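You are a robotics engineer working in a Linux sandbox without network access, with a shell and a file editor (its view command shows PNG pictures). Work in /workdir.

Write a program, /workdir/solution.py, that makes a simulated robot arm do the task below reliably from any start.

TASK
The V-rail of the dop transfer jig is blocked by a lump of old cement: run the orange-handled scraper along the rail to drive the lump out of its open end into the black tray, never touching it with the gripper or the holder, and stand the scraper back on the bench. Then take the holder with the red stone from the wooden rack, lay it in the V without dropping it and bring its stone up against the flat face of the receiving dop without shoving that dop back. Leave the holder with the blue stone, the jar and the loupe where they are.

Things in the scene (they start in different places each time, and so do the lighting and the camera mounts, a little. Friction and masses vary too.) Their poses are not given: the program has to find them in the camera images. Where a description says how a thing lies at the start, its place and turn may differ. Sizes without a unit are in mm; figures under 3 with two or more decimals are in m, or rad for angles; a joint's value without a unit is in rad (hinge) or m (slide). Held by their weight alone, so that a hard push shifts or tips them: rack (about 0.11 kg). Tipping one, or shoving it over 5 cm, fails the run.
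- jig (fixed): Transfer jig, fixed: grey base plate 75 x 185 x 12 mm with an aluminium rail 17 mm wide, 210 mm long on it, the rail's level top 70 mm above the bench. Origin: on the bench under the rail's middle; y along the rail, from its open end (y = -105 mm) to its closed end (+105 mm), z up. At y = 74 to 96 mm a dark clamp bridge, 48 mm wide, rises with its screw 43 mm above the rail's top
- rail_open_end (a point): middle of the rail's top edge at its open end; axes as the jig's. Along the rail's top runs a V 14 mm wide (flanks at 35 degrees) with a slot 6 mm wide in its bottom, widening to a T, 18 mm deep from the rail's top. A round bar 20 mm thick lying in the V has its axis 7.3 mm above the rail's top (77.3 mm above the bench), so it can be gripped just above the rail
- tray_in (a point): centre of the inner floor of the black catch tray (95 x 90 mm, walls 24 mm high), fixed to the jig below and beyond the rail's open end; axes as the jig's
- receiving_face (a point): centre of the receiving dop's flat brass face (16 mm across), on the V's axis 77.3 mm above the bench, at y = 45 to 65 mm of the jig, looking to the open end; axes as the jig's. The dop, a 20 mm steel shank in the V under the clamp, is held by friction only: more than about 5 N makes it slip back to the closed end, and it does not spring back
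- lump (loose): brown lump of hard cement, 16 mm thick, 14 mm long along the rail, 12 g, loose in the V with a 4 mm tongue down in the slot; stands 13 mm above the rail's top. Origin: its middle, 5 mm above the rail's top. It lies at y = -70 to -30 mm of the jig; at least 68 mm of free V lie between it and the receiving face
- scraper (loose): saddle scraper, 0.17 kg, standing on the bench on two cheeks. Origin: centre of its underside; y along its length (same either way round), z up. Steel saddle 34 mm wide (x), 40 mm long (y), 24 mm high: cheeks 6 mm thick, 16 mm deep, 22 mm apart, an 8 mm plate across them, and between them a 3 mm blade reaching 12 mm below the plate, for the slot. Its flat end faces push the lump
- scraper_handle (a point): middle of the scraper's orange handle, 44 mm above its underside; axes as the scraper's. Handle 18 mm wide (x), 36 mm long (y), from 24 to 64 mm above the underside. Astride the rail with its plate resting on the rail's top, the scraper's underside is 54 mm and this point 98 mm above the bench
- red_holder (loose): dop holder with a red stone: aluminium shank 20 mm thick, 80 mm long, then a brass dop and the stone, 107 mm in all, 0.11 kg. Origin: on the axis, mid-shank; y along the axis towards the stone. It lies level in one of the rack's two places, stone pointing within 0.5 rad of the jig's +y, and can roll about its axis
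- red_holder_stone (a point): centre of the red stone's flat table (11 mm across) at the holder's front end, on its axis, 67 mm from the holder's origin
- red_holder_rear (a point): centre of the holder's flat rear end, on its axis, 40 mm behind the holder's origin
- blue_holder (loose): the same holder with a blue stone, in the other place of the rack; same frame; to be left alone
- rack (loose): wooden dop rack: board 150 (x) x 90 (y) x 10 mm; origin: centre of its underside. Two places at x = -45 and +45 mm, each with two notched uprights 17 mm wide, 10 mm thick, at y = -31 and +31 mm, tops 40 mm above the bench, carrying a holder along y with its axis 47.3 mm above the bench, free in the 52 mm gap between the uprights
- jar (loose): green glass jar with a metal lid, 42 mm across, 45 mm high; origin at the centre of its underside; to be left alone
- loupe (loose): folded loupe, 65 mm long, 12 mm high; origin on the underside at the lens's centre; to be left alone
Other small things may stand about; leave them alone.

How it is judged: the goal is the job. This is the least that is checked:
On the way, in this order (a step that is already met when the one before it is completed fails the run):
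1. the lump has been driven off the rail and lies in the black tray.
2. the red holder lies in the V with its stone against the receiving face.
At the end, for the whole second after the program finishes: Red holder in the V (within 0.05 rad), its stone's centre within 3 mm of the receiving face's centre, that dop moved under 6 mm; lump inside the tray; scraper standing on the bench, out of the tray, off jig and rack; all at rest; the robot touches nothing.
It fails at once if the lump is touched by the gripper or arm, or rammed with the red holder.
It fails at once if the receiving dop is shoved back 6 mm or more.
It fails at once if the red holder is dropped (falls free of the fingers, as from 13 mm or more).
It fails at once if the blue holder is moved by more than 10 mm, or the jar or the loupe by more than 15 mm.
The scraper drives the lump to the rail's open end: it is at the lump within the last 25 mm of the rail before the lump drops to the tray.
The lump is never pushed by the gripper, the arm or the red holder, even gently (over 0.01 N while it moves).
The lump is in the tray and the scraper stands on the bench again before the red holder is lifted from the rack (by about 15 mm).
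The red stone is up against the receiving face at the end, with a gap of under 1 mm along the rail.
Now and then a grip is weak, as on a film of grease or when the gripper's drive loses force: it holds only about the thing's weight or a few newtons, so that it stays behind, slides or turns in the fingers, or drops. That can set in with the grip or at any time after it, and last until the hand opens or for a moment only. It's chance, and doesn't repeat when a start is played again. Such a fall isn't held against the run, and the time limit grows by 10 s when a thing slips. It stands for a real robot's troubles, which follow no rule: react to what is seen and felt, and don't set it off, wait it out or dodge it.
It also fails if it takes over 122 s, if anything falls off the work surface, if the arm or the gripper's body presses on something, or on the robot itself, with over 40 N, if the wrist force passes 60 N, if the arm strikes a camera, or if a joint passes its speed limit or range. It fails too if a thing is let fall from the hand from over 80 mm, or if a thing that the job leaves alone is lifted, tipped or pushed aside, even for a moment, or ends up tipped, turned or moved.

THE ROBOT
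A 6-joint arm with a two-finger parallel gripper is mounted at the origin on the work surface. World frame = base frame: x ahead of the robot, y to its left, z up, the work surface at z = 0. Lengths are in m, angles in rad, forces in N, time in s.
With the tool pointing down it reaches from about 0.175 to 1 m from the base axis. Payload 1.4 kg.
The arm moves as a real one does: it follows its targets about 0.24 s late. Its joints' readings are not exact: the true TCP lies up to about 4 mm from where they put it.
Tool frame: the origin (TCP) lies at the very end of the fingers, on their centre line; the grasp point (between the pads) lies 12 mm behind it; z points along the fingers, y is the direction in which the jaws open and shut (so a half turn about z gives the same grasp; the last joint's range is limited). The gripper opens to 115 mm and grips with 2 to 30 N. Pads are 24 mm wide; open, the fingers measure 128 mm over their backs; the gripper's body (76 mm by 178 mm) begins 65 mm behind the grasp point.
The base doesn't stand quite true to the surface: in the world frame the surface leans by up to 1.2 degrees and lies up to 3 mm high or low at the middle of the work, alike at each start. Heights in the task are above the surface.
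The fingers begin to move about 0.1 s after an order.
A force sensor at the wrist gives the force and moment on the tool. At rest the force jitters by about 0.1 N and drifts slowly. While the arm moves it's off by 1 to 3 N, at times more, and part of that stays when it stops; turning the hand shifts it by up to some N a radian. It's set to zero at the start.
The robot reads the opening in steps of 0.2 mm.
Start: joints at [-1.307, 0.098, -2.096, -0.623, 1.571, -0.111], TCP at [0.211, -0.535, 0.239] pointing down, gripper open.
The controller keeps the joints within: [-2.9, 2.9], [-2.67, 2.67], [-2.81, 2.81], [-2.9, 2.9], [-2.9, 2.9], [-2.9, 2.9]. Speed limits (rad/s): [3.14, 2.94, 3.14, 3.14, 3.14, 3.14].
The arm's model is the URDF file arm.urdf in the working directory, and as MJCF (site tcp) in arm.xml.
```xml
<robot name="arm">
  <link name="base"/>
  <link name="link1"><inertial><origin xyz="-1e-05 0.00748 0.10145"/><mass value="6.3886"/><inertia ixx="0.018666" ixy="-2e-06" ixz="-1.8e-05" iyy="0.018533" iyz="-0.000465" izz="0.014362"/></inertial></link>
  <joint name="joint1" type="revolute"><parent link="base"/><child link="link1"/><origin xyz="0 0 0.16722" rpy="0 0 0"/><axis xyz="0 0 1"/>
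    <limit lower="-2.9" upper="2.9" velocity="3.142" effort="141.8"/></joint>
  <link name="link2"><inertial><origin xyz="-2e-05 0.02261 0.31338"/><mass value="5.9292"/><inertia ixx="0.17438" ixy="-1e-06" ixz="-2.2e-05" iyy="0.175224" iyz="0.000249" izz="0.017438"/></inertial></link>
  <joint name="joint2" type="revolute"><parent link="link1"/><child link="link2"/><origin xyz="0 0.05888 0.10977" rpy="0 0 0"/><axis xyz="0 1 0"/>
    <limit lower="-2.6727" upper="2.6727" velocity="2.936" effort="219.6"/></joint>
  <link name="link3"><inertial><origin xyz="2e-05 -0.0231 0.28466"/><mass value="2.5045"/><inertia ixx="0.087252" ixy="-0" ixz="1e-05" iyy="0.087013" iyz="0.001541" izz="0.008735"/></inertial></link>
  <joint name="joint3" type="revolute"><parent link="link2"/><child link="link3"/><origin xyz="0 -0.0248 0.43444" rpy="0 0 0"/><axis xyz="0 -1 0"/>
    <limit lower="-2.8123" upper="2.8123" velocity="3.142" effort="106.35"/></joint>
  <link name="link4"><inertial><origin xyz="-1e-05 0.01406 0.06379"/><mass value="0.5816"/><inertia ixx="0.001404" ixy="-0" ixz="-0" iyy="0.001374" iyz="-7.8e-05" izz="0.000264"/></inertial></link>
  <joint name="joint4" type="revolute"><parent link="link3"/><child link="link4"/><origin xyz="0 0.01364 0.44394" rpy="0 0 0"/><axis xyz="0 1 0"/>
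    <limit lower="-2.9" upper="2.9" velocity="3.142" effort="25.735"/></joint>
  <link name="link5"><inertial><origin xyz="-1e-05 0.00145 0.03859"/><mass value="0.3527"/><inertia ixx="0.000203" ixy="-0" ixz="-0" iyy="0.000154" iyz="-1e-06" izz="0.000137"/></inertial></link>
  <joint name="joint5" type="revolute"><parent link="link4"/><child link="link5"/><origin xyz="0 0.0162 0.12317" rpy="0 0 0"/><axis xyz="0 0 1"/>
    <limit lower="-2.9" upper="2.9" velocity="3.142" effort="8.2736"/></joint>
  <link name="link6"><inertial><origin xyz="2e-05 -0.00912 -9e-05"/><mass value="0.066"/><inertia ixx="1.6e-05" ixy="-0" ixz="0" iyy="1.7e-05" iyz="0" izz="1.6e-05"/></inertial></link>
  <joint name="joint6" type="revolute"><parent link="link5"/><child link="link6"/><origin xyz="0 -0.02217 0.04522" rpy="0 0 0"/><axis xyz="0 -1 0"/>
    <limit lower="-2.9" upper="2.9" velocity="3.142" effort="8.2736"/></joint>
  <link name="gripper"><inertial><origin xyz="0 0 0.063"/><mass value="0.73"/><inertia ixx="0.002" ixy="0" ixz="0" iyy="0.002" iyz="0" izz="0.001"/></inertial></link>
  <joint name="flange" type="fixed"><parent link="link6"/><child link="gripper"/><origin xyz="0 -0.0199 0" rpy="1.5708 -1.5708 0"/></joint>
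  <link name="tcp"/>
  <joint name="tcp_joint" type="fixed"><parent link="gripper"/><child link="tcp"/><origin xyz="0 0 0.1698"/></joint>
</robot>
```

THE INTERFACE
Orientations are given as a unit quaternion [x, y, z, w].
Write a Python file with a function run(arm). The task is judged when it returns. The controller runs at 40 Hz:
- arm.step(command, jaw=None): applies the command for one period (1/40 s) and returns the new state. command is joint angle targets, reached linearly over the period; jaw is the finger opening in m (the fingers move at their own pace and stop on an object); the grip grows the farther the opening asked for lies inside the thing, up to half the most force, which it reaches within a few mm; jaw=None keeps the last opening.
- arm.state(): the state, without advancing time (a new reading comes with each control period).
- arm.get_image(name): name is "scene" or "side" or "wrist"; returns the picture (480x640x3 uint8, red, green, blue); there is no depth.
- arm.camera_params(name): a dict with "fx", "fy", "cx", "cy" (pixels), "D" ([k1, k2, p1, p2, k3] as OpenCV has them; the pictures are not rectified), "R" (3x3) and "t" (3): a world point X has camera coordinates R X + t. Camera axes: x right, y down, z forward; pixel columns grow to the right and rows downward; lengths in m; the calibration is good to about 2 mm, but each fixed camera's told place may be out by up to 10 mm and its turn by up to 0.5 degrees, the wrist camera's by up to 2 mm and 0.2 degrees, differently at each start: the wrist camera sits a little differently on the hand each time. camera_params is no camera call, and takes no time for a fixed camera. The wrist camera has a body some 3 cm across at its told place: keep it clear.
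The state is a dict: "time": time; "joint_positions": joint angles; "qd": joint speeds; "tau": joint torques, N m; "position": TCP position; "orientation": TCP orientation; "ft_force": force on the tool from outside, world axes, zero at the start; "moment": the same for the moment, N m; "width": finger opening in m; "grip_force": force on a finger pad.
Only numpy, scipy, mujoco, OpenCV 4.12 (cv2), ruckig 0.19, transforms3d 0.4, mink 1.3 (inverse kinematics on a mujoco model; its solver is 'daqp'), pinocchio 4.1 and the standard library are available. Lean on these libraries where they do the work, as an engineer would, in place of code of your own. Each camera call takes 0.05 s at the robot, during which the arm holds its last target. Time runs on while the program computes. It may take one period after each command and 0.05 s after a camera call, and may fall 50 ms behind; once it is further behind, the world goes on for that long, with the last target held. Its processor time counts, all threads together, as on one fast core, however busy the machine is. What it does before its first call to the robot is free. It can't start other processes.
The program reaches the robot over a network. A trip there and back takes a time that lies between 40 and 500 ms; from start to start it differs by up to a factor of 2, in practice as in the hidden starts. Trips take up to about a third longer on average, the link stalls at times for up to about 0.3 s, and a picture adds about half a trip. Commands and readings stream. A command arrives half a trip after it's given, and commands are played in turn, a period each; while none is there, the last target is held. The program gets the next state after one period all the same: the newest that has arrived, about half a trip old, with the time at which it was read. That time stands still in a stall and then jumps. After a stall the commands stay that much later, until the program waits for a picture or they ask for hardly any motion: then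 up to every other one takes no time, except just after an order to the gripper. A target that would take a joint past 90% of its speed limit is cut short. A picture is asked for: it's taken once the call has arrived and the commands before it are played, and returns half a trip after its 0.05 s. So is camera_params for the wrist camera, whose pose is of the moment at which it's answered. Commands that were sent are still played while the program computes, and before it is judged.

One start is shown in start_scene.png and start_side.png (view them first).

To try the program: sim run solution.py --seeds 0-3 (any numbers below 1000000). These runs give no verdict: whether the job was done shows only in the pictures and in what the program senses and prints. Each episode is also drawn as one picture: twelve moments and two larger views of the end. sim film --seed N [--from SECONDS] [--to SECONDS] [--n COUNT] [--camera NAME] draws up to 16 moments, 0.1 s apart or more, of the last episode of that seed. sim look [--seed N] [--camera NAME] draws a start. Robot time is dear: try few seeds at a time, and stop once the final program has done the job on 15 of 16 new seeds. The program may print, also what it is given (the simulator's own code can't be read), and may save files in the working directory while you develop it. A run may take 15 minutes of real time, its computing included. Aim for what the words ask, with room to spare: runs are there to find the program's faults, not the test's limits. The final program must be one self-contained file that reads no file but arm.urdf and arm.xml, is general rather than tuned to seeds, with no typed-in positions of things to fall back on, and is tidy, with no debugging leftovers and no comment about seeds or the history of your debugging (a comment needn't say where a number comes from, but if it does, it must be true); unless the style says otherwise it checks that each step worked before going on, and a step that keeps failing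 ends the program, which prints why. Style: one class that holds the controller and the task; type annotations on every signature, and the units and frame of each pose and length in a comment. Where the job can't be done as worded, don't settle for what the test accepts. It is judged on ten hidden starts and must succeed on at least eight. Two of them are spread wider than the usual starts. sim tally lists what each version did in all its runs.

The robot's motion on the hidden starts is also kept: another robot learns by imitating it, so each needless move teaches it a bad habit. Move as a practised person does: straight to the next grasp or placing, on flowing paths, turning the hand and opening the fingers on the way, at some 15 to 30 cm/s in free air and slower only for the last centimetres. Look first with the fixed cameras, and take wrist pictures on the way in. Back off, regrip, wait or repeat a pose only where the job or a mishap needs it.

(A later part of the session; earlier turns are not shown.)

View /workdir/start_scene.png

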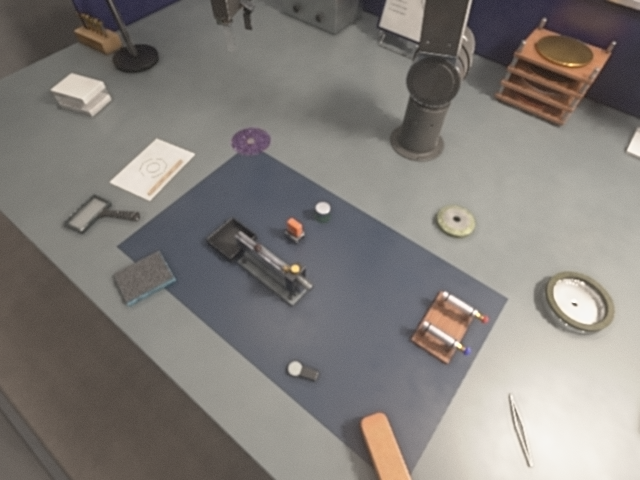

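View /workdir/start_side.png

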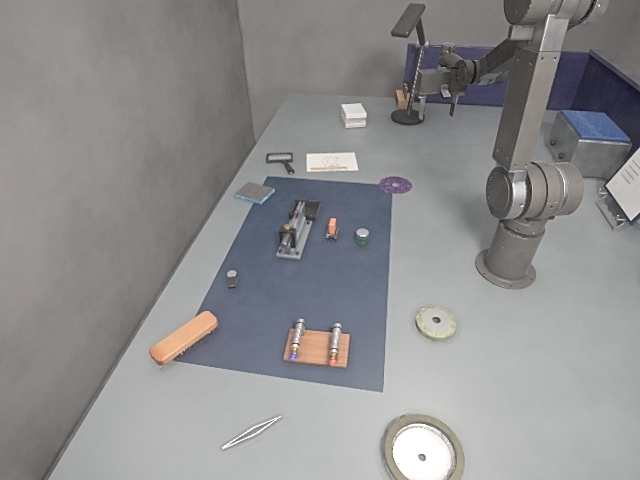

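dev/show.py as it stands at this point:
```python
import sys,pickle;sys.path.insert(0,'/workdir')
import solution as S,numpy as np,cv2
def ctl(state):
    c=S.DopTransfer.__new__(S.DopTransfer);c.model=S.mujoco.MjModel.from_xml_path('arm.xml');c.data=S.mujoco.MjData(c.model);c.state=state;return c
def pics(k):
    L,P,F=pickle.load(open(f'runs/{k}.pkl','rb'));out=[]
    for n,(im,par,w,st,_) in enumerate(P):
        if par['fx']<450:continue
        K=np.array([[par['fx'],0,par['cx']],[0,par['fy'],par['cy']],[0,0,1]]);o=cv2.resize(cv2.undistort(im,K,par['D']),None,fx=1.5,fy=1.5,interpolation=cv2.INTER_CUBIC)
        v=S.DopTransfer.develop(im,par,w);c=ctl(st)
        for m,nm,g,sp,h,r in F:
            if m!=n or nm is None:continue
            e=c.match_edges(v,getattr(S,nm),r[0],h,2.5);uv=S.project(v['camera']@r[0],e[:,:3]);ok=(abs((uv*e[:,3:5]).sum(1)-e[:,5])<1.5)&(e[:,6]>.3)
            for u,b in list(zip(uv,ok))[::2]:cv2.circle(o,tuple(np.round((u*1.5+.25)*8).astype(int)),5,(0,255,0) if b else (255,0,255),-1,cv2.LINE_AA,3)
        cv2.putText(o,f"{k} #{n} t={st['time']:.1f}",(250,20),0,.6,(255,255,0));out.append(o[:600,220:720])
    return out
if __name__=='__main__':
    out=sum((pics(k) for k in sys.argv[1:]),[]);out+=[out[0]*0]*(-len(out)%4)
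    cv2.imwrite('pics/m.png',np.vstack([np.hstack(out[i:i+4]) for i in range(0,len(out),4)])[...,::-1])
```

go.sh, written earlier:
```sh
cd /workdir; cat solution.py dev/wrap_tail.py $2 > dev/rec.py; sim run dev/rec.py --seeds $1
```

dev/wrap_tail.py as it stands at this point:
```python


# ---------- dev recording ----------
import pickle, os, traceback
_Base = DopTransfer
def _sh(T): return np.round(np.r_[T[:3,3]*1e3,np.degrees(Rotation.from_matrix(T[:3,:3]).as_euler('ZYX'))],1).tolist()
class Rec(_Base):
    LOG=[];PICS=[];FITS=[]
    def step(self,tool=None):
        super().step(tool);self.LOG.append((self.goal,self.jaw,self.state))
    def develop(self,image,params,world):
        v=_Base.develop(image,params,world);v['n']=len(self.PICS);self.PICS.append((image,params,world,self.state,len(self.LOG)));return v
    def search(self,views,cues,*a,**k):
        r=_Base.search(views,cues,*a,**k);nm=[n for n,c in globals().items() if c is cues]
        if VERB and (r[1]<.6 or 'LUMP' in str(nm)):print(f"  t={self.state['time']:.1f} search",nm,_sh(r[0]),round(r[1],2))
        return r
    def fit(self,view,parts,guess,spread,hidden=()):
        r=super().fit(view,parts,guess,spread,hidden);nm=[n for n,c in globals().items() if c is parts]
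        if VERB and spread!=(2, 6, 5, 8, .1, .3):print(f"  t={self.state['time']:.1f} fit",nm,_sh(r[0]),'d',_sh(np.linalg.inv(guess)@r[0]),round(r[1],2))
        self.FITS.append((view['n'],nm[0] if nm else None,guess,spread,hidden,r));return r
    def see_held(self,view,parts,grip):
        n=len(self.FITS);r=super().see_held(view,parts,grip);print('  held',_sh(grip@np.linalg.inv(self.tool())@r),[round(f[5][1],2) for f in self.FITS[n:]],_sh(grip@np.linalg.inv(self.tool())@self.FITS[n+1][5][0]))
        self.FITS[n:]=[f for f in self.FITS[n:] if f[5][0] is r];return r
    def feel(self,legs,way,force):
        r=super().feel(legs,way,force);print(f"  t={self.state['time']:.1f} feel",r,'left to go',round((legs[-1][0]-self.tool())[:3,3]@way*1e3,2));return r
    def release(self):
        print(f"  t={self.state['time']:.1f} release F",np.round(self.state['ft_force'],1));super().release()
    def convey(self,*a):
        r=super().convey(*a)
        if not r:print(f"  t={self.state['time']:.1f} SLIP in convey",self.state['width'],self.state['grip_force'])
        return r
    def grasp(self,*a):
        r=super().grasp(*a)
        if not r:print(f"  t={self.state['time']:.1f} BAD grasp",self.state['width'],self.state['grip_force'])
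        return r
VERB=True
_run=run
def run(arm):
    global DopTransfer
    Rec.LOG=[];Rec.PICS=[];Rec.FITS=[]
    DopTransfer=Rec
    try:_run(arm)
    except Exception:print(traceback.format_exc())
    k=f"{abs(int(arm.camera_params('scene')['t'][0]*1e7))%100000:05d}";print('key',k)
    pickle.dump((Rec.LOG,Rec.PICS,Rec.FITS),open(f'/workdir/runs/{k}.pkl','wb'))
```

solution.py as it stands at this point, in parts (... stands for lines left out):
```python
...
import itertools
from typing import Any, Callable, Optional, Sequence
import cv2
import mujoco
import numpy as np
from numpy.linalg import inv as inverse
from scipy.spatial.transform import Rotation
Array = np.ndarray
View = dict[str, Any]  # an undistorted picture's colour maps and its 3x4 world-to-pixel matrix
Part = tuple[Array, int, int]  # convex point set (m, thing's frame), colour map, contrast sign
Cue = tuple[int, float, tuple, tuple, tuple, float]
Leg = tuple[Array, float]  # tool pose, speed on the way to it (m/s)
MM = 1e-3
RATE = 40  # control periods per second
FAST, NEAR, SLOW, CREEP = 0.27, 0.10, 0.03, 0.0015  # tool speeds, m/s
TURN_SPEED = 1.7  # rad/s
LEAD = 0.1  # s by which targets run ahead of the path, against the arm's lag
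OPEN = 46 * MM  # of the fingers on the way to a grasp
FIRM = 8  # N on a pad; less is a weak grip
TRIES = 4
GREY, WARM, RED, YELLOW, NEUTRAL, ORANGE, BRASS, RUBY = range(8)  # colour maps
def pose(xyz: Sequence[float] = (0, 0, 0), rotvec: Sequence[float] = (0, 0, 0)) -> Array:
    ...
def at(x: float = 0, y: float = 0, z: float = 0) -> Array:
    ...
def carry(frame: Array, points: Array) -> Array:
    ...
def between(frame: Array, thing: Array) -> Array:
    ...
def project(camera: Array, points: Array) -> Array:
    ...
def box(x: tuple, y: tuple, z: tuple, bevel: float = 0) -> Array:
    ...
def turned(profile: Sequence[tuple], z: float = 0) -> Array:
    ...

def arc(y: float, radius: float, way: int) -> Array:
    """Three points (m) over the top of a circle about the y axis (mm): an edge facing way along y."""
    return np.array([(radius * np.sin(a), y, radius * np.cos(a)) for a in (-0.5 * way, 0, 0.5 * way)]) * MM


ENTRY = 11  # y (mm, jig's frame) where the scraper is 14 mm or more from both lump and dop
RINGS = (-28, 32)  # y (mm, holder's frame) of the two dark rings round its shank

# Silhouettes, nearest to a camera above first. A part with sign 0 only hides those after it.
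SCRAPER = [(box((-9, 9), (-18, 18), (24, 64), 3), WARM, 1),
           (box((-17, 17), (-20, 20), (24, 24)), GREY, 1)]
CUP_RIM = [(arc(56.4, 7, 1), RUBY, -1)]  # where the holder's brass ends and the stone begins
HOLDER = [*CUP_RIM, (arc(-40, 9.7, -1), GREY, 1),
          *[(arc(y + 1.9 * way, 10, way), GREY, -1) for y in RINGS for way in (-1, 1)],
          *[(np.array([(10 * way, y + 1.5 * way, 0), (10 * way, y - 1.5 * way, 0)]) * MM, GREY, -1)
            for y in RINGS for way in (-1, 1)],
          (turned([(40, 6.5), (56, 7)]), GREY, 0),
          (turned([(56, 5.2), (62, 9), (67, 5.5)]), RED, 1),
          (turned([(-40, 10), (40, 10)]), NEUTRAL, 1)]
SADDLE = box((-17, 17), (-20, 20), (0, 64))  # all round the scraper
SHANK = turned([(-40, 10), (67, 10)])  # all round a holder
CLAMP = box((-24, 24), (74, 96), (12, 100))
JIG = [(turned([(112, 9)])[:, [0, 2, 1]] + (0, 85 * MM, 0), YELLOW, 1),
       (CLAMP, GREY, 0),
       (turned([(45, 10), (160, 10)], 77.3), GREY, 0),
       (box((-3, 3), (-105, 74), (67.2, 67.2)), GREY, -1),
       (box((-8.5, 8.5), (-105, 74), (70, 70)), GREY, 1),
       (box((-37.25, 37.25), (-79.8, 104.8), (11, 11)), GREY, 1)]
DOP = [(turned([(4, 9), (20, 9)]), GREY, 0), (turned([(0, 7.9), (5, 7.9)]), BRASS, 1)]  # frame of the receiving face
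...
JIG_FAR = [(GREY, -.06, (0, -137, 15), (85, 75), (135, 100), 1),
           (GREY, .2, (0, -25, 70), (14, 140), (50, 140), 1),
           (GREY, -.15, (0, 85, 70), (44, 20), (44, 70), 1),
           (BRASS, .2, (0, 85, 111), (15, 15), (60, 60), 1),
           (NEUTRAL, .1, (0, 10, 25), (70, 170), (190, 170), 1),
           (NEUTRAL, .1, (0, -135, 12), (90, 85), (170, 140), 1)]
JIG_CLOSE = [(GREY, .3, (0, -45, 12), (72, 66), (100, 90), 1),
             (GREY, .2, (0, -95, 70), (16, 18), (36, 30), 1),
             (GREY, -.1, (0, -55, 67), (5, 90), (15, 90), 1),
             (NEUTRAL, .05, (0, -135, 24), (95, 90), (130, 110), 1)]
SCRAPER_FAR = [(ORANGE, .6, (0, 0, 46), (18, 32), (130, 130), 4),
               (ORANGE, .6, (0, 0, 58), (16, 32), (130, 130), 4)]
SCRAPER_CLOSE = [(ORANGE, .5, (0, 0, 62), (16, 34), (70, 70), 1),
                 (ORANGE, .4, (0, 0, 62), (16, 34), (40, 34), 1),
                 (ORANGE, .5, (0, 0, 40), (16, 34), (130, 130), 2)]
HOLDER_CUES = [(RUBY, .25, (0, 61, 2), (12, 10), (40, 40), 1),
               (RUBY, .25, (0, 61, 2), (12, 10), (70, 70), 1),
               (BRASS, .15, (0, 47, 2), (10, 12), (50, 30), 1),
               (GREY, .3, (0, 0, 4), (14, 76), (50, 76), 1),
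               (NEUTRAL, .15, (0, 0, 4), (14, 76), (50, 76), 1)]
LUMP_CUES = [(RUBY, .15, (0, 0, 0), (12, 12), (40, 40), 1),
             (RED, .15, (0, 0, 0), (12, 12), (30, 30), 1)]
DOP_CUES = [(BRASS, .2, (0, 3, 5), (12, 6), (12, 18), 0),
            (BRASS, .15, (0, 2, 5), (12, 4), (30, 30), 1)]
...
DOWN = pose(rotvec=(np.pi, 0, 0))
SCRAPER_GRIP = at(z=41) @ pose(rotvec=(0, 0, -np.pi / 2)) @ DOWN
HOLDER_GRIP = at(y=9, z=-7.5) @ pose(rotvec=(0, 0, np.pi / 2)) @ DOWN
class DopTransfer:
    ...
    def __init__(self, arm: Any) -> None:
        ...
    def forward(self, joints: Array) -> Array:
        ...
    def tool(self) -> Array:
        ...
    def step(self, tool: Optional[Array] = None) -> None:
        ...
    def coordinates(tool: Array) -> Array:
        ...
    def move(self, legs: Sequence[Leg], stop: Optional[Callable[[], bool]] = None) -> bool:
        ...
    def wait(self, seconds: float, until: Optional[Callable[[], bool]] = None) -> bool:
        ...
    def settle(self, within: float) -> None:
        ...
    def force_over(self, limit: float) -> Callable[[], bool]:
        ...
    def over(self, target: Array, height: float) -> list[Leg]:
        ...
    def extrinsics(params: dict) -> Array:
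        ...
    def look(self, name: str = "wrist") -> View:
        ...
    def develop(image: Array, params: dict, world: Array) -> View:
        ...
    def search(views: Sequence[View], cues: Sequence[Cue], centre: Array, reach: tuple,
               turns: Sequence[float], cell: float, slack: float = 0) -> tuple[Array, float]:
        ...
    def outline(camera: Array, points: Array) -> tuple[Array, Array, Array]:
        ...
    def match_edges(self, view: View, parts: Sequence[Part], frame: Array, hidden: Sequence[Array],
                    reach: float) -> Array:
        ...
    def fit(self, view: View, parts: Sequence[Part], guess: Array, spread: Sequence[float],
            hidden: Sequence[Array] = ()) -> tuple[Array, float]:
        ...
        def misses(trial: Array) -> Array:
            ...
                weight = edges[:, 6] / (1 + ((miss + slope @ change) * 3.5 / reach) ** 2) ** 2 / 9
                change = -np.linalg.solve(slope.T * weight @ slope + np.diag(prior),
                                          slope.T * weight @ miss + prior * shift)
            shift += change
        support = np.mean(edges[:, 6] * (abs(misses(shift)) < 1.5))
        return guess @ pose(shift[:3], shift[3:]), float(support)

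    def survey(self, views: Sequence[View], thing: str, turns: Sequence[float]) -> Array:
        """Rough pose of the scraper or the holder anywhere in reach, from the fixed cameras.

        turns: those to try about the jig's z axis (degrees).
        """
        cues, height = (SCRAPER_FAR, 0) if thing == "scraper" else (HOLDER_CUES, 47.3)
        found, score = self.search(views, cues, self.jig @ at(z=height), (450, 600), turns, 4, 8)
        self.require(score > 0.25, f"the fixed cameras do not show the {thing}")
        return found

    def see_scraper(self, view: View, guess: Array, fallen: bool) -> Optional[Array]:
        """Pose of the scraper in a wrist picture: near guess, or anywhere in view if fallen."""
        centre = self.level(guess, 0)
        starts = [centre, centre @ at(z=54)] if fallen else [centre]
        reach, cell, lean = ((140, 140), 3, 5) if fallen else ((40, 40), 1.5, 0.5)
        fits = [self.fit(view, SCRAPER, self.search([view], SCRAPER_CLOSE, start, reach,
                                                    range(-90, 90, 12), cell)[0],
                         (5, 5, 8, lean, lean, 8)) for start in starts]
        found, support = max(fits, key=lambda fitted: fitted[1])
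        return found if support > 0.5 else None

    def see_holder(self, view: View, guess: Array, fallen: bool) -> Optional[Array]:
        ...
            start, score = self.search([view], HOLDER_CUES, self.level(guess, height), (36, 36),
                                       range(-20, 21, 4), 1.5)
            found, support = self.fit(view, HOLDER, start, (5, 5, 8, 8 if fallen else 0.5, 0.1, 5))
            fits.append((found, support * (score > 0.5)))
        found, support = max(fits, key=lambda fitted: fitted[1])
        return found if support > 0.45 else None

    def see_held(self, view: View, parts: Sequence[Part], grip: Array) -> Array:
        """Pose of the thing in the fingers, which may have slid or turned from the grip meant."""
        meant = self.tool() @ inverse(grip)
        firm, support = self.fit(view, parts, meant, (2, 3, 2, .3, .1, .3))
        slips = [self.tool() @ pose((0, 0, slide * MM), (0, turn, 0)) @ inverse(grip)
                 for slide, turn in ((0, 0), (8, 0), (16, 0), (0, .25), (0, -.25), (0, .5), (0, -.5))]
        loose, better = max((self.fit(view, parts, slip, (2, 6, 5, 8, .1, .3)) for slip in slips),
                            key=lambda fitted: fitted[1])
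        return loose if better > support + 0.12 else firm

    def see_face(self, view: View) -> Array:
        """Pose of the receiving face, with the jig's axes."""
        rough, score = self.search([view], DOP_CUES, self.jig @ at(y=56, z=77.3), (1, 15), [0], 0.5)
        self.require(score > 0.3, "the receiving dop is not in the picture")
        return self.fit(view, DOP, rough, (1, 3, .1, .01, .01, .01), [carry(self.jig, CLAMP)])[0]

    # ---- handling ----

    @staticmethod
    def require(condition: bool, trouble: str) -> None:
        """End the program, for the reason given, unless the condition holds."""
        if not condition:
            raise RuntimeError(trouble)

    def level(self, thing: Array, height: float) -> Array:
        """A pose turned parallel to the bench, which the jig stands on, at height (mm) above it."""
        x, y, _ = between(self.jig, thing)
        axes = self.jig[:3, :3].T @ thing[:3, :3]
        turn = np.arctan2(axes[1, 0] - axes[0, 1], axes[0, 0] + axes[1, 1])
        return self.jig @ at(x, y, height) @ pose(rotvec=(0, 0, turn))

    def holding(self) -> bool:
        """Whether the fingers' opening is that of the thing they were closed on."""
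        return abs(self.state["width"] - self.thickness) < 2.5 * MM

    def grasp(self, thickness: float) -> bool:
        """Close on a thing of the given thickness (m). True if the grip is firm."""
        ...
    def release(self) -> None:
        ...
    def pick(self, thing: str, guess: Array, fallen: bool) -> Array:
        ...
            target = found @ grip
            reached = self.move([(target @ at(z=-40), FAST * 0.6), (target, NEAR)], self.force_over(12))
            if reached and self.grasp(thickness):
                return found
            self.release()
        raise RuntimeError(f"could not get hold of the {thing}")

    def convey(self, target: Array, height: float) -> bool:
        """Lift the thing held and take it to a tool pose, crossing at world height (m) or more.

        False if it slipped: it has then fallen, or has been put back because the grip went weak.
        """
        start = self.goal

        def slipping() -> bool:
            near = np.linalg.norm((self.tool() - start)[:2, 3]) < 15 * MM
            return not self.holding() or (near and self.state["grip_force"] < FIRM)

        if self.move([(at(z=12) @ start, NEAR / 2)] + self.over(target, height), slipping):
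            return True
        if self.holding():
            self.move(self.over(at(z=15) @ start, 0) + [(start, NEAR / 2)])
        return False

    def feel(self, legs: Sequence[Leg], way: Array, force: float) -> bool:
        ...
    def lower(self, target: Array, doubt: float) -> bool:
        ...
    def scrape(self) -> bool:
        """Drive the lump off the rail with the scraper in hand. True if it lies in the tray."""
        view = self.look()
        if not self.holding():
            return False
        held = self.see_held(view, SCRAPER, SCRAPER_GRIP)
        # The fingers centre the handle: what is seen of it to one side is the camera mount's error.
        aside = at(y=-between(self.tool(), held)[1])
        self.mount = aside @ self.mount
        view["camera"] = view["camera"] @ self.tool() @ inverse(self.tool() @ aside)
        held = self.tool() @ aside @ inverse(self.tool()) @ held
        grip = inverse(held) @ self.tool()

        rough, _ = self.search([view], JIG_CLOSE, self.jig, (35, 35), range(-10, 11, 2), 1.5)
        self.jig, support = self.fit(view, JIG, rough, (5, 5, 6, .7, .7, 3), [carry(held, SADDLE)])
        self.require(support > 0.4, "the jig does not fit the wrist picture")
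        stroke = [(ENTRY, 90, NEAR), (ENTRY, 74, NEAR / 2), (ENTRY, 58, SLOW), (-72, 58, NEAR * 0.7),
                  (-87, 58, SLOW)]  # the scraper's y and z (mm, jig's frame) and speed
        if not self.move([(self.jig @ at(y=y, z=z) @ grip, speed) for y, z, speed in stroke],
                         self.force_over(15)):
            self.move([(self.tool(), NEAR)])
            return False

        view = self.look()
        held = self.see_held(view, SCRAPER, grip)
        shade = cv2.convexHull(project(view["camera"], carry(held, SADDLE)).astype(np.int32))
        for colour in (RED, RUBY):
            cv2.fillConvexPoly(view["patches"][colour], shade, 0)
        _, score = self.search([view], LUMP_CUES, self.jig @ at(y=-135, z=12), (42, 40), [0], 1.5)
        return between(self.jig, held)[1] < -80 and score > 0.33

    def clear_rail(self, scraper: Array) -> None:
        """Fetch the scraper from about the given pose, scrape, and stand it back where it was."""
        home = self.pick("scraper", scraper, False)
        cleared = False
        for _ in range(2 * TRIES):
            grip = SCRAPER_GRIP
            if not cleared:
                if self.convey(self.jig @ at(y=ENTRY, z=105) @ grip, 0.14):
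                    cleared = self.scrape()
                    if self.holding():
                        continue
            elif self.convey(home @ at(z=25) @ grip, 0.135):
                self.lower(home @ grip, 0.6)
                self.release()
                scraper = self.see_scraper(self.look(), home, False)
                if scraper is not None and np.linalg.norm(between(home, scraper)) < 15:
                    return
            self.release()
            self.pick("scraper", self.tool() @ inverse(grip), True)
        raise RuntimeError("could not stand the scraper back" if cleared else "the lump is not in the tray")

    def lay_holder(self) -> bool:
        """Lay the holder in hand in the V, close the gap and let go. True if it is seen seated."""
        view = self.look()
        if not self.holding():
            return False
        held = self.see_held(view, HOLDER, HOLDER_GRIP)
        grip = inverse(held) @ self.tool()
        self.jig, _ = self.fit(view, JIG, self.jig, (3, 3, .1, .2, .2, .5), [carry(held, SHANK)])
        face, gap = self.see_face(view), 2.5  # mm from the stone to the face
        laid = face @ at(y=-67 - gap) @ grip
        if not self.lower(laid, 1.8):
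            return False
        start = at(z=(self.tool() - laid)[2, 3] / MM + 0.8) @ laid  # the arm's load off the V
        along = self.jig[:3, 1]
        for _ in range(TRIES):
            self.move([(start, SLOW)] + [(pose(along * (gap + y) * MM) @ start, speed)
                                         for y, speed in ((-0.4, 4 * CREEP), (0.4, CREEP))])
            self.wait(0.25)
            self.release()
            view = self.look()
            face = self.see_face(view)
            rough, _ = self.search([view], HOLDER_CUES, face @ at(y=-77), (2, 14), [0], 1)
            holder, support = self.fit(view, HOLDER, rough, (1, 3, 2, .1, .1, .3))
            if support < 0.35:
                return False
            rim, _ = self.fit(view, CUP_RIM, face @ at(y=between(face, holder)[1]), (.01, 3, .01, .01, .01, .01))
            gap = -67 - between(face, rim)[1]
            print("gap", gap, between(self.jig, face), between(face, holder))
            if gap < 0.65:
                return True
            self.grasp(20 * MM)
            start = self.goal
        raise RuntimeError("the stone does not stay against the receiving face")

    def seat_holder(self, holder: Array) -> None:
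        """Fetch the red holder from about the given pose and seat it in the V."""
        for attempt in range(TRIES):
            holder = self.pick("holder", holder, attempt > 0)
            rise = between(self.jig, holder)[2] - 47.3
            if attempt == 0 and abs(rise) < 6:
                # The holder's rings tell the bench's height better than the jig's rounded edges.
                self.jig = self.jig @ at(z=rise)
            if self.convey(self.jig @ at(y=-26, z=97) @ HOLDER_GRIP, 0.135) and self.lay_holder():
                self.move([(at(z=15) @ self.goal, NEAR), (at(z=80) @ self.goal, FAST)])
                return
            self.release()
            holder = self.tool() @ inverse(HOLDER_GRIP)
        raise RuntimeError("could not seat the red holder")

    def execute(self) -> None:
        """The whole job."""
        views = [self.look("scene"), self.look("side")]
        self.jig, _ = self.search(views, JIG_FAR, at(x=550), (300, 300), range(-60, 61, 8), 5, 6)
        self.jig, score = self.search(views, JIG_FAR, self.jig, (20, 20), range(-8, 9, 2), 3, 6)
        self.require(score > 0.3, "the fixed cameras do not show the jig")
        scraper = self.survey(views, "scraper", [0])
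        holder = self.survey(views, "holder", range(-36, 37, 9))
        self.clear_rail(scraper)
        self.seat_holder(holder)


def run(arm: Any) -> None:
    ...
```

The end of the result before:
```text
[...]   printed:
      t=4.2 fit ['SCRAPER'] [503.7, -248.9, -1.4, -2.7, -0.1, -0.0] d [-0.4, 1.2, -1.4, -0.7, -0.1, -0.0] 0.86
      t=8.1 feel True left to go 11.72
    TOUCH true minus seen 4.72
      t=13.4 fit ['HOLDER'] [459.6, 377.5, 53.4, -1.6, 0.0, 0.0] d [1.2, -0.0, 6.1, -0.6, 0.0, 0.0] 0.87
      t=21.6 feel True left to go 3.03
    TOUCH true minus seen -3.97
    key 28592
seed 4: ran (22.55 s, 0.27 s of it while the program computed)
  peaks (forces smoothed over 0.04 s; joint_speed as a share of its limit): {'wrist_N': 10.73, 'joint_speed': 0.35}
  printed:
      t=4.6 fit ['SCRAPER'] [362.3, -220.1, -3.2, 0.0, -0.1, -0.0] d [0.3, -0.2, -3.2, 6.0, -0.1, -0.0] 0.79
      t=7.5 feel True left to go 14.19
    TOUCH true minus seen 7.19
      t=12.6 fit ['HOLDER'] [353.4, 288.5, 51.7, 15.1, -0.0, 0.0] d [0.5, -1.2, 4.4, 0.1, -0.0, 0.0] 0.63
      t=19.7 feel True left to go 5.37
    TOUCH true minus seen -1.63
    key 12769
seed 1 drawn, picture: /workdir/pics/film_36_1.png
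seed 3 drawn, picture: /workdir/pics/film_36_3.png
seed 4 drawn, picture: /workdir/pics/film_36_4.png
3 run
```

```bash
cd /workdir; cp runs_a/* runs/; cat > dev/t7.py <<'E'
import sys;sys.path.insert(0,'dev')
from show import *
out=[]
for k in ('84242','94649','69693','28592','12769'):
    L,P,F=pickle.load(open(f'runs/{k}.pkl','rb'));f=[f for f in F if f[1]=='SCRAPER'][0];n=f[0]
    v=S.DopTransfer.develop(*P[n][:3]);c=ctl(P[n][3]);g=f[5][0].copy();g[2,3]=.0035
    T,s=c.fit(v,S.SCRAPER,g,(5,5,.01,.01,.01,3))
    im,par,w=P[n][:3];K=np.array([[par['fx'],0,par['cx']],[0,par['fy'],par['cy']],[0,0,1]]);im=cv2.undistort(im,K,par['D'])
    u=S.project(v['camera']@T,np.array([[0,0,.04]]))[0].astype(int)-(65,85)
    o=cv2.resize(im[u[1]:u[1]+170,u[0]:u[0]+130],None,fx=3,fy=3,interpolation=cv2.INTER_CUBIC);o2=o.copy()
    for p,_,_ in S.SCRAPER:
        for q in S.project(v['camera']@T,c.outline(v['camera']@T,p)[0]):cv2.circle(o,tuple(np.round(((q-u)*3+1)*8).astype(int)),5,(0,255,0),-1,cv2.LINE_AA,3)
    out.append(np.vstack([o,o2]))
    H=S.box((-9,9),(-18,18),(24,64),3);Sd=S.SCRAPER[1]
    print(k,[round(c.fit(v,parts,T,(5,5,8,.5,.5,3))[0][2,3]*1e3,1).item() for parts in(S.SCRAPER,[(H,S.WARM,1)],[(H,S.ORANGE,1)],[(H,S.RED,1)],[(H,0,0),Sd],[(H,S.ORANGE,1),Sd])])
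cv2.imwrite('pics/m.png',np.hstack(out)[...,::-1])
E
python dev/t7.py
```

View /workdir/pics/m.png

```text
84242 [2.2, 1.9, 2.6, 1.9, 5.3, 3.6]
94649 [4.7, 4.3, 6.3, 4.5, 4.7, 2.8]
69693 [-0.0, -0.2, 2.0, -0.3, 0.8, 3.2]
28592 [-1.0, -0.4, 5.0, -0.5, -0.1, 0.7]
12769 [-2.6, 1.9, 3.1, 2.1, -2.5, 1.3]
```

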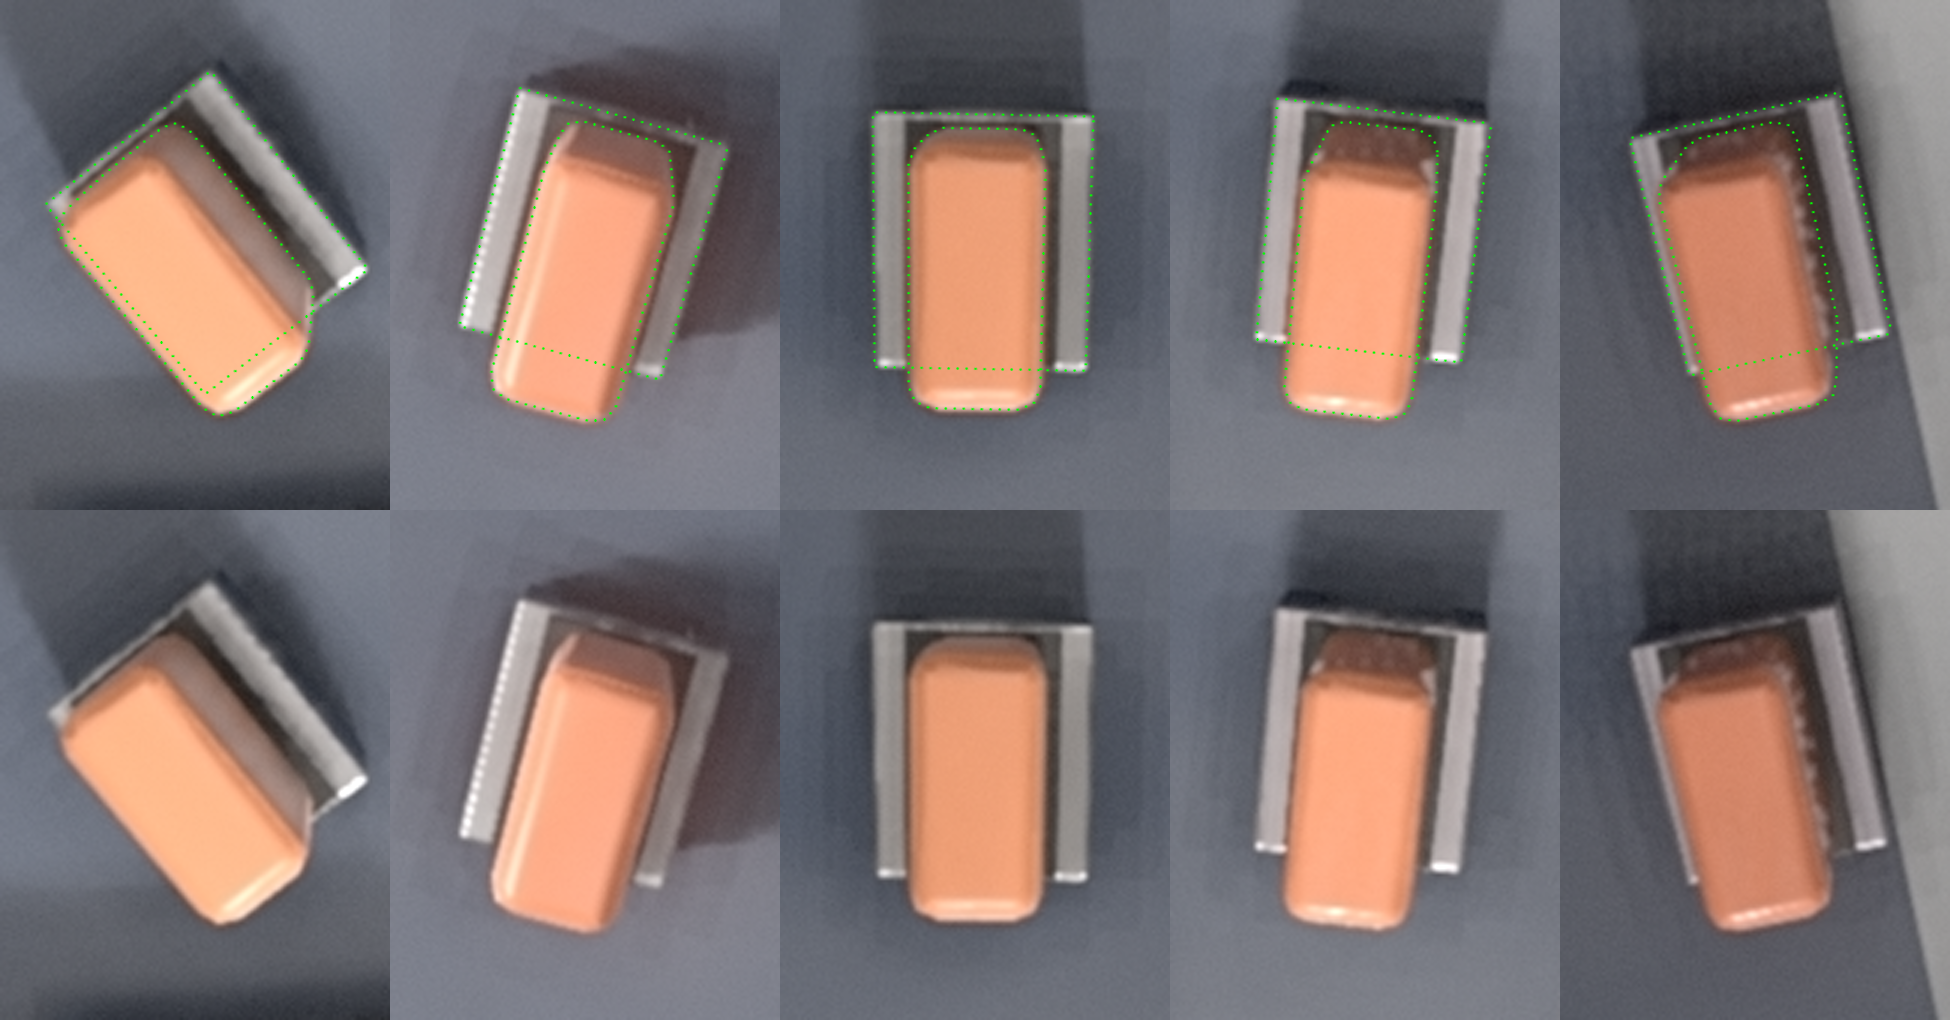

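```bash
cd /workdir; cat > dev/ed.py <<'E'
s=open('/workdir/solution.py').read()
def rep(a,b):
    global s
    assert a in s,a
    s=s.replace(a,b)
def cut(a,b,new):
    global s
    i=s.index(a);j=s.index(b,i);s=s[:i]+new+s[j:]
def save():open('/workdir/solution.py','w').write(s)
E
python - <<'E'
import sys;sys.path.insert(0,'dev')
from ed import *
rep("(24, 64), 3), WARM, 1)","(24, 64), 3), ORANGE, 1)");rep("(box((-17, 17), (-20, 20), (24, 24))","(box((-16.9, 16.9), (-19.9, 19.9), (24, 24))")
rep("RINGS = (-28, 32)","RINGS = (-28.6, 31.9)");rep("arc(-40, 9.7, -1)","arc(-40.4, 9.7, -1)")
cut("DOP = [","\n\n","DOP_HEAD, DOP_NECK = turned([(0, 7.9), (5, 7.9)]), turned([(4, 9), (20, 9)])  # face's frame")
rep("TRIES = 4\n","BENCH = 3  # mm, the surface's height in the world frame by the arm's readings\nTRIES = 4\n")
rep("at(x=550), (300","at(x=550, z=BENCH), (300")
rep("rough, (5, 5, 6, .7, .7, 3)","rough, (5, 5, 1.5, .7, .7, 3)")
cut("    def see_scraper","    def see_held",'''    def see_scraper(self, view: View, guess: Array, lost: bool) -> Optional[Array]:
        """Pose of the scraper in a close wrist picture, near guess. If it was lost it may lean."""
        rough, score = self.search([view], SCRAPER_CLOSE, self.level(guess), (40, 40), range(-90, 90, 10), 1.5)
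        found, support = self.fit(view, SCRAPER, rough, (5, 5, 8, 8, 8, 8) if lost else (5, 5, 1.5, .5, .5, 8))
        return found if score > 0.4 and support > 0.5 else None

    def see_holder(self, view: View, guess: Array, lost: bool) -> Optional[Array]:
        """Pose of the red holder in a close wrist picture, near guess. If it was lost it may slope."""
        rough, score = self.search([view], HOLDER_CUES, self.level(guess), (36, 36), range(-20, 21, 4), 1.5)
        found, support = self.fit(view, HOLDER, rough, (5, 5, 8, .5, .1, 5))
        if lost:
            sloping, better = self.best_fit(view, HOLDER, [rough @ at(z=z) @ pose(rotvec=(slope, 0, 0)) for z, slope
                                                           in itertools.product((-10, 10), (-.4, -.2, 0, .2, .4))],
                                            (5, 5, 10, 8, .1, 5))
            if better > support + 0.1:
                found, support = sloping, better
        return found if score > 0.4 and support > 0.45 else None

    def look_for(self, thing: str, guess: Array) -> Array:
        """Rough pose of the scraper or the holder after it fell near the pose guess."""
        cues, parts, grip, heights, turns = (
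            (SCRAPER_CLOSE, SCRAPER, SCRAPER_GRIP, (0, 27, 54), range(-90, 90, 15)) if thing == "scraper"
            else (HOLDER_CUES, HOLDER, HOLDER_GRIP, (10, 22, 35, 47.3, 62, 77.3), range(0, 360, 10)))
        for _ in range(2):
            self.move(self.over(self.hover(guess, grip, 190), 0.15))
            view = self.look()
            seen, score = self.search([view], cues, self.level(guess, heights[1]), (140, 140), turns, 3.5)
            if score > 0.5:
                starts = [self.search([view], cues, self.level(seen, height), (30, 30), range(-9, 10, 3), 1.5)[0]
                          for height in heights]
                return self.best_fit(view, parts, starts, (5, 5, 5, .5, .5, 5))[0]
            guess = self.survey([self.look("scene"), self.look("side")], thing, turns, heights[0])
        raise RuntimeError(f"cannot find the {thing}")

''')
rep("turns: Sequence[float]) -> Array:","turns: Sequence[float], height: float) -> Array:")
rep("turns: those to try about the jig's z axis (degrees).","turns: those to try about the jig's z axis (degrees); height: above the bench (mm).")
rep('cues, height = (SCRAPER_FAR, 0) if thing == "scraper" else (HOLDER_CUES, 47.3)','cues = SCRAPER_FAR if thing == "scraper" else HOLDER_CUES')
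rep('"scraper", [0])','"scraper", [0], 0)');rep('range(-36, 37, 9))','range(-36, 37, 9), 47.3)')
rep("    def survey(",'''    def best_fit(self, view: View, parts: Sequence[Part], guesses: Sequence[Array],
                 spread: Sequence[float]) -> tuple[Array, float]:
        """The best supported of the fits from several guesses."""
        return max((self.fit(view, parts, guess, spread) for guess in guesses), key=lambda fit: fit[1])

    def survey(''')
cut("        loose, better = max(","        return loose","        loose, better = self.best_fit(view, parts, slips, (2, 6, 5, 8, .1, .3))\n")
rep('''def see_face(self, view: View) -> Array:
        """Pose of the receiving face, with the jig's axes."""''','''def see_face(self, view: View, colour: int) -> Array:
        """Pose of the receiving face, with the jig's axes, from the dop's edge in a colour map."""''')
rep("return self.fit(view, DOP, rough, (1, 3, .1, .01, .01, .01), [carry(self.jig, CLAMP)])[0]","return self.fit(view, [(DOP_NECK, colour, 0), (DOP_HEAD, colour, 1)], rough, (1, 3, .1, .01, .01, .01))[0]")
rep("self.see_face(view), 2.5","self.see_face(view, YELLOW), 2.5");rep("self.see_face(view)\n","self.see_face(view, BRASS)\n")
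rep("(0.4, CREEP))","(0.3, CREEP))")
rep('''height: float) -> Array:
        """A pose turned parallel to the bench, which the jig stands on, at height (mm) above it."""
        x, y, _ =''','''height: Optional[float] = None) -> Array:
        """A pose turned parallel to the bench, at its own or the given height (mm) above it."""
        x, y, z =''');rep("at(x, y, height) @","at(x, y, z if height is None else height) @")
rep("    def holding(",'''    def hover(self, thing: Array, grip: Array, height: float) -> Array:
        """Tool pose with the TCP at height (mm) above the bench, from which the wrist camera sees
        a thing clear of the fingers; grip is the tool's pose in the thing's frame."""
        return self.level(thing, height - grip[2, 3] / MM) @ grip @ at(x=-14)

    def holding(''')
cut("    def pick(","    def convey",'''    def pick(self, thing: str, guess: Array, lost: bool) -> Array:
        """Find the scraper or the holder near the pose guess and grip it. Returns its pose."""
        see, grip, thickness = ((self.see_scraper, SCRAPER_GRIP, 18 * MM) if thing == "scraper"
                                else (self.see_holder, HOLDER_GRIP, 20 * MM))
        for _ in range(TRIES):
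            self.jaw = OPEN
            if lost:
                guess = self.look_for(thing, guess)
            height = max(between(self.jig, guess @ grip)[2] + 55, 130 if lost else 116)
            self.move(self.over(self.hover(guess, grip, height), 0.15 if thing == "holder" and not lost else 0))
            found = see(self.look(), guess, lost)
            if found is None:
                lost = True
                continue
            target = found @ grip
            target = at(z=max(4 - between(self.jig, target)[2], 0)) @ target  # clear of the bench
            if lost:
                self.jaw = thickness + 14 * MM
            if not self.move([(target @ at(z=-35), FAST * 0.6), (target, SLOW / 2 if lost else NEAR)],
                             self.force_over(8)):
                self.move([(self.tool() @ at(z=-2), NEAR)])
            if abs(between(target, self.goal)[2]) < 6 and self.grasp(thickness):
                return found
            self.release()
            guess = found
        raise RuntimeError(f"could not get hold of the {thing}")

    def pick_again(self, thing: str, taken: Array, grip: Array) -> None:
        """Open the hand and fetch a thing that slipped; taken is the pose it was last lifted from."""
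        self.release()
        here = self.tool() @ inverse(grip)
        stayed = np.linalg.norm(between(taken, here)[:2]) < 20
        self.pick(thing, taken if stayed else here, not stayed)

''')
cut("    def clear_rail","    def lay_holder",'''    def clear_rail(self, scraper: Array) -> None:
        """Fetch the scraper from about the given pose, scrape, and stand it back where it was."""
        home = self.pick("scraper", scraper, False)
        cleared = False
        for _ in range(2 * TRIES):
            taken = self.goal @ inverse(SCRAPER_GRIP)
            if not cleared:
                if self.convey(self.jig @ at(y=ENTRY, z=105) @ SCRAPER_GRIP, 0.14):
                    cleared = self.scrape()
                    if self.holding():
                        continue
            elif self.convey(home @ at(z=25) @ SCRAPER_GRIP, 0.135):
                self.lower(home @ SCRAPER_GRIP, 0.6)
                self.release()
                scraper = self.see_scraper(self.look(), home, False)
                if scraper is not None and np.linalg.norm(between(home, scraper)) < 15:
                    return
            self.pick_again("scraper", taken, SCRAPER_GRIP)
        raise RuntimeError("could not stand the scraper back" if cleared else "the lump is not in the tray")

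''')
cut("        for attempt in range(TRIES):\n            holder","        raise RuntimeError(\"could not seat",'''        holder = self.pick("holder", holder, False)
        rise = between(self.jig, holder)[2] - 47.3
        if abs(rise) < 6:  # the holder's rings tell the bench's height better than the jig's edges
            self.jig = self.jig @ at(z=rise)
        for _ in range(TRIES):
            taken = self.goal @ inverse(HOLDER_GRIP)
            if self.convey(self.jig @ at(y=-26, z=97) @ HOLDER_GRIP, 0.135) and self.lay_holder():
                self.move([(at(z=15) @ self.goal, NEAR), (at(z=80) @ self.goal, FAST)])
                return
            self.pick_again("holder", taken, HOLDER_GRIP)
''')
save()
E
sed -i 's/if VERB and spread!=(2, 6, 5, 8, .1, .3):/if VERB and not self.Q:/; s/^    LOG=\[\];PICS/    Q=False\n    def best_fit(self,*a):\n        self.Q=True;r=super().best_fit(*a);self.Q=False\n        if a[3]!=(2, 6, 5, 8, .1, .3):print("  best_fit",_sh(r[0]),round(r[1],2))\n        return r\n    LOG=[];PICS/' dev/wrap_tail.py
cat > dev/drop.py <<'E'
# test only: let the scraper go once on the way to the jig
_step=Rec.step;_ST={}
def _s(self,tool=None):
    if abs(self.thickness-.018)<1e-6 and self.state['grip_force']>8 and not hasattr(self,'dropped'):
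        self.p0=getattr(self,'p0',self.goal[:3,3].copy())
        want=30+abs(int(self.mount[0,3]*1e7))%150
        if np.linalg.norm((self.goal[:3,3]-self.p0)[:2])>want*1e-3:
            self.dropped=8;self.j0=self.jaw;print('INJECT',want,self.state['time'])
    if getattr(self,'dropped',0)>0:
        self.dropped-=1;self.jaw=.021 if self.dropped else self.j0
    _step(self,tool)
Rec.step=_s
E
bash dev/go.sh 5-7 dev/drop.py
```

```text
seed 5: ran (26.2 s, 0.49 s of it while the program computed)
  peaks (forces smoothed over 0.04 s; joint_speed as a share of its limit): {'wrist_N': 5.85, 'joint_speed': 0.46}
  printed:
      t=5.0 fit ['SCRAPER'] [464.3, -187.8, 2.9, -12.3, 0.2, 0.0] d [-0.4, 0.2, -0.1, -4.3, 0.2, 0.0] 0.85
    INJECT 120 8.2083
      t=8.8 SLIP in convey 0.020679 0.0
      t=8.8 release F [ 0.7  0.6 -0.1]
      best_fit [479.1, -74.4, 3.7, -32.0, -0.0, 0.0] 0.36
      t=13.6 fit ['SCRAPER'] [466.2, -76.1, 3.9, -81.1, -0.6, -1.3] d [-1.6, 0.5, 0.2, 0.9, -0.6, -1.3] 0.15
      best_fit [468.8, -74.1, 3.2, -76.7, -0.0, -0.0] 0.19
      t=17.5 fit ['SCRAPER'] [463.2, -70.0, 3.4, -95.6, 0.6, -1.4] d [-0.4, 1.5, 0.2, 1.1, 0.6, -1.4] 0.15
      best_fit [467.3, -70.3, 3.5, -92.3, 0.0, -0.0] 0.17
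      t=21.0 fit ['SCRAPER'] [462.5, -70.8, 3.7, -90.8, 0.0, -1.5] d [-0.8, 1.3, 0.2, 1.4, 0.0, -1.5] 0.13
      best_fit [466.0, -71.2, 3.6, -97.8, -0.0, -0.0] 0.2
      t=24.7 fit ['SCRAPER'] [459.5, -71.0, 3.5, -88.3, 0.8, -0.1] d [-0.5, -0.5, -0.1, -0.5, 0.8, -0.1] 0.14
    Stopped: could not get hold of the scraper
    key 47407
seed 6: ran (23.05 s, 0.42 s of it while the program computed)
  peaks (forces smoothed over 0.04 s; joint_speed as a share of its limit): {'wrist_N': 3.51, 'joint_speed': 0.45}
  printed:
      t=0.9 search ['JIG_FAR'] [657.6, -37.6, 3.0, -4.0, 0.0, 0.0] 0.57
      t=0.9 search ['JIG_FAR'] [657.8, -34.6, 3.0, -4.0, 0.0, 0.0] 0.56
      t=4.2 fit ['SCRAPER'] [486.9, -192.9, 3.2, 1.0, -0.0, -0.0] d [0.5, -0.9, 0.2, 5.0, -0.0, -0.0] 0.77
    INJECT 108 7.3333
      t=7.8 SLIP in convey 0.020679 0.0
      t=7.8 release F [-0.1  0.1  0.2]
      best_fit [482.8, -85.1, 3.8, -9.7, -0.0, 0.0] 0.3
      t=11.8 fit ['SCRAPER'] [468.3, -89.4, 3.8, -49.1, -1.8, -1.5] d [-0.1, -0.3, 0.0, 0.6, -1.8, -1.5] 0.21
      best_fit [469.6, -85.5, 3.4, -49.7, -0.0, -0.0] 0.23
      t=15.3 fit ['SCRAPER'] [464.2, -85.4, 3.5, -70.2, -0.5, -1.1] d [-0.5, 1.0, 0.0, -0.5, -0.5, -1.1] 0.13
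      best_fit [466.6, -83.8, 30.2, -28.2, 0.0, -0.0] 0.2
      t=18.3 fit ['SCRAPER'] [463.1, -90.9, 30.0, -56.2, -1.8, -3.0] d [-0.3, 2.3, -0.2, 2.0, -1.8, -3.0] 0.15
      best_fit [467.3, -85.4, 3.2, -61.0, -0.0, -0.0] 0.22
      t=21.6 fit ['SCRAPER'] [463.5, -84.4, 2.8, -69.8, -0.3, -1.1] d [-0.7, 1.3, -0.4, 1.2, -0.3, -1.1] 0.13
    Stopped: could not get hold of the scraper
    key 49039
seed 7: ran (65.7 s, 0.97 s of it while the program computed)
  peaks (forces smoothed over 0.04 s; joint_speed as a share of its limit): {'wrist_N': 30.11, 'joint_speed': 0.4}
  printed:
      t=1.6 search ['JIG_FAR'] [543.0, -8.7, 3.0, -12.0, 0.0, 0.0] 0.58
      t=1.6 search ['JIG_FAR'] [543.4, -5.8, 3.0, -8.0, 0.0, 0.0] 0.58
      t=5.1 fit ['SCRAPER'] [495.9, -335.2, 3.1, -17.1, 0.2, -0.0] d [0.3, -0.6, 0.1, 0.9, 0.2, -0.0] 0.85
    INJECT 90 8.3667
      t=9.0 SLIP in convey 0.020679 0.0
      t=9.0 release F [0.4 0.5 0.2]
      best_fit [506.0, -198.8, 3.3, 14.8, 0.0, 0.0] 0.55
      t=13.3 fit ['SCRAPER'] [504.6, -196.9, 4.2, 15.2, -0.4, -2.2] d [0.7, 2.2, 0.9, 0.4, -0.4, -2.2] 0.55
      t=20.4 fit ['SCRAPER'] [546.1, 5.5, 108.1, -8.0, 0.0, -0.0] d [1.1, 0.6, 0.1, -0.0, 0.0, -0.0] 0.56
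      held [1.3, -17.9, 5.7, -0.0, -0.0, -30.1] [0.56, 0.58, 0.54, 0.3, 0.71, 0.33, 0.71, 0.7] [1.1, 0.5, 0.0, -0.0, 0.0, -0.2]
      t=20.4 fit ['JIG'] [547.0, -2.4, 3.4, -6.8, 0.3, -0.1] d [1.7, 0.7, 0.4, -0.8, 0.3, -0.1] 0.8
      t=24.9 fit ['SCRAPER'] [537.2, -86.2, 62.5, -6.8, 0.3, -0.1] d [-0.1, 2.4, 1.0, -0.0, 0.0, -0.0] 0.33
      held [-0.3, -19.1, 2.7, -0.0, -0.0, -34.4] [0.33, 0.34, 0.45, 0.21, 0.37, 0.46, 0.54, 0.49] [-0.2, 2.4, -0.4, -0.0, 0.0, -2.0]
      t=24.9 search ['LUMP_CUES'] [528.1, -161.8, 15.6, -6.8, 0.3, -0.1] 0.68
      t=28.1 feel True left to go 12.69
      t=28.1 release F [-2.2  2.1  7.7]
      t=29.3 fit ['SCRAPER'] [490.3, -368.1, 3.7, -15.7, 0.4, -0.2] d [-0.2, -0.0, 0.5, 1.4, 0.1, -0.1] 0.74
      t=29.3 release F [-0.1 -0.  -0.1]
      best_fit [491.7, -368.8, 3.9, -15.1, 0.3, -0.1] 0.9
      t=33.6 fit ['SCRAPER'] [490.3, -368.7, 3.4, -14.8, 0.5, -0.2] d [0.1, -0.3, -0.5, 0.3, 0.2, -0.1] 0.86
      t=38.8 SLIP in convey 0.017934 4.804176539182663
      t=38.8 release F [ 0.2 -0.4  0.2]
      t=40.9 fit ['SCRAPER'] [490.7, -368.3, 3.4, -14.2, 0.2, -0.1] d [0.3, 0.5, -0.0, 0.6, -0.1, -0.0] 0.88
      t=46.3 feel True left to go 5.08
      t=46.3 release F [-0.6  0.   2.5]
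      t=47.5 fit ['SCRAPER'] [496.7, -335.6, 2.6, -16.5, 0.2, -0.1] d [0.8, 1.4, -0.5, 0.6, -0.1, -0.0] 0.84
      t=52.5 fit ['HOLDER'] [415.9, 349.8, 51.5, 23.7, 0.3, 0.2] d [0.0, -1.0, 1.2, 0.7, -0.0, 0.1] 0.73
      t=58.7 fit ['HOLDER'] [544.9, -28.1, 101.8, -6.8, 0.3, -0.1] d [0.5, 0.1, 1.0, -0.0, 0.0, 0.0] 0.79
      held [0.5, 0.1, 1.0, -0.0, 0.0, 0.0] [0.79, 0.78, 0.78, 0.34, 0.35, 0.32, 0.08, 0.33] [0.5, 0.1, 1.1, -0.0, 0.0, 0.1]
      t=58.7 fit ['JIG'] [548.0, -2.5, 3.8, -6.6, 0.3, -0.1] d [1.1, 0.0, 0.0, 0.1, -0.0, -0.0] 0.98
      t=58.7 fit [] [553.9, 46.4, 81.1, -6.6, 0.3, -0.1] d [-0.2, -1.3, 0.0, -0.0, 0.0, 0.0] 0.56
      t=60.5 feel True left to go 7.34
      t=62.1 release F [-0.7 -1.6 -1.7]
      t=63.1 fit [] [554.0, 46.0, 81.1, -6.6, 0.3, -0.1] d [-0.0, -1.8, 0.0, 0.0, 0.0, 0.0] 0.65
      t=63.1 fit ['HOLDER'] [545.8, -20.2, 82.2, -6.7, 0.3, -0.1] d [0.5, 0.3, 1.1, -0.0, 0.0, 0.0] 0.59
      t=63.1 fit ['CUP_RIM'] [546.3, -20.4, 81.2, -6.6, 0.3, -0.1] d [0.0, -0.2, -0.0, -0.0, -0.0, 0.0] 1.0
    gap -0.17293490265802802 [-4.02670011e-02  4.87448983e+01  7.73002150e+01] [ -0.50463337 -66.66994243   1.06990233]
    key 75570
seed 5 drawn, picture: /workdir/pics/film_39_5.png
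seed 6 drawn, picture: /workdir/pics/film_39_6.png
seed 7 drawn, picture: /workdir/pics/film_39_7.png
3 run
```

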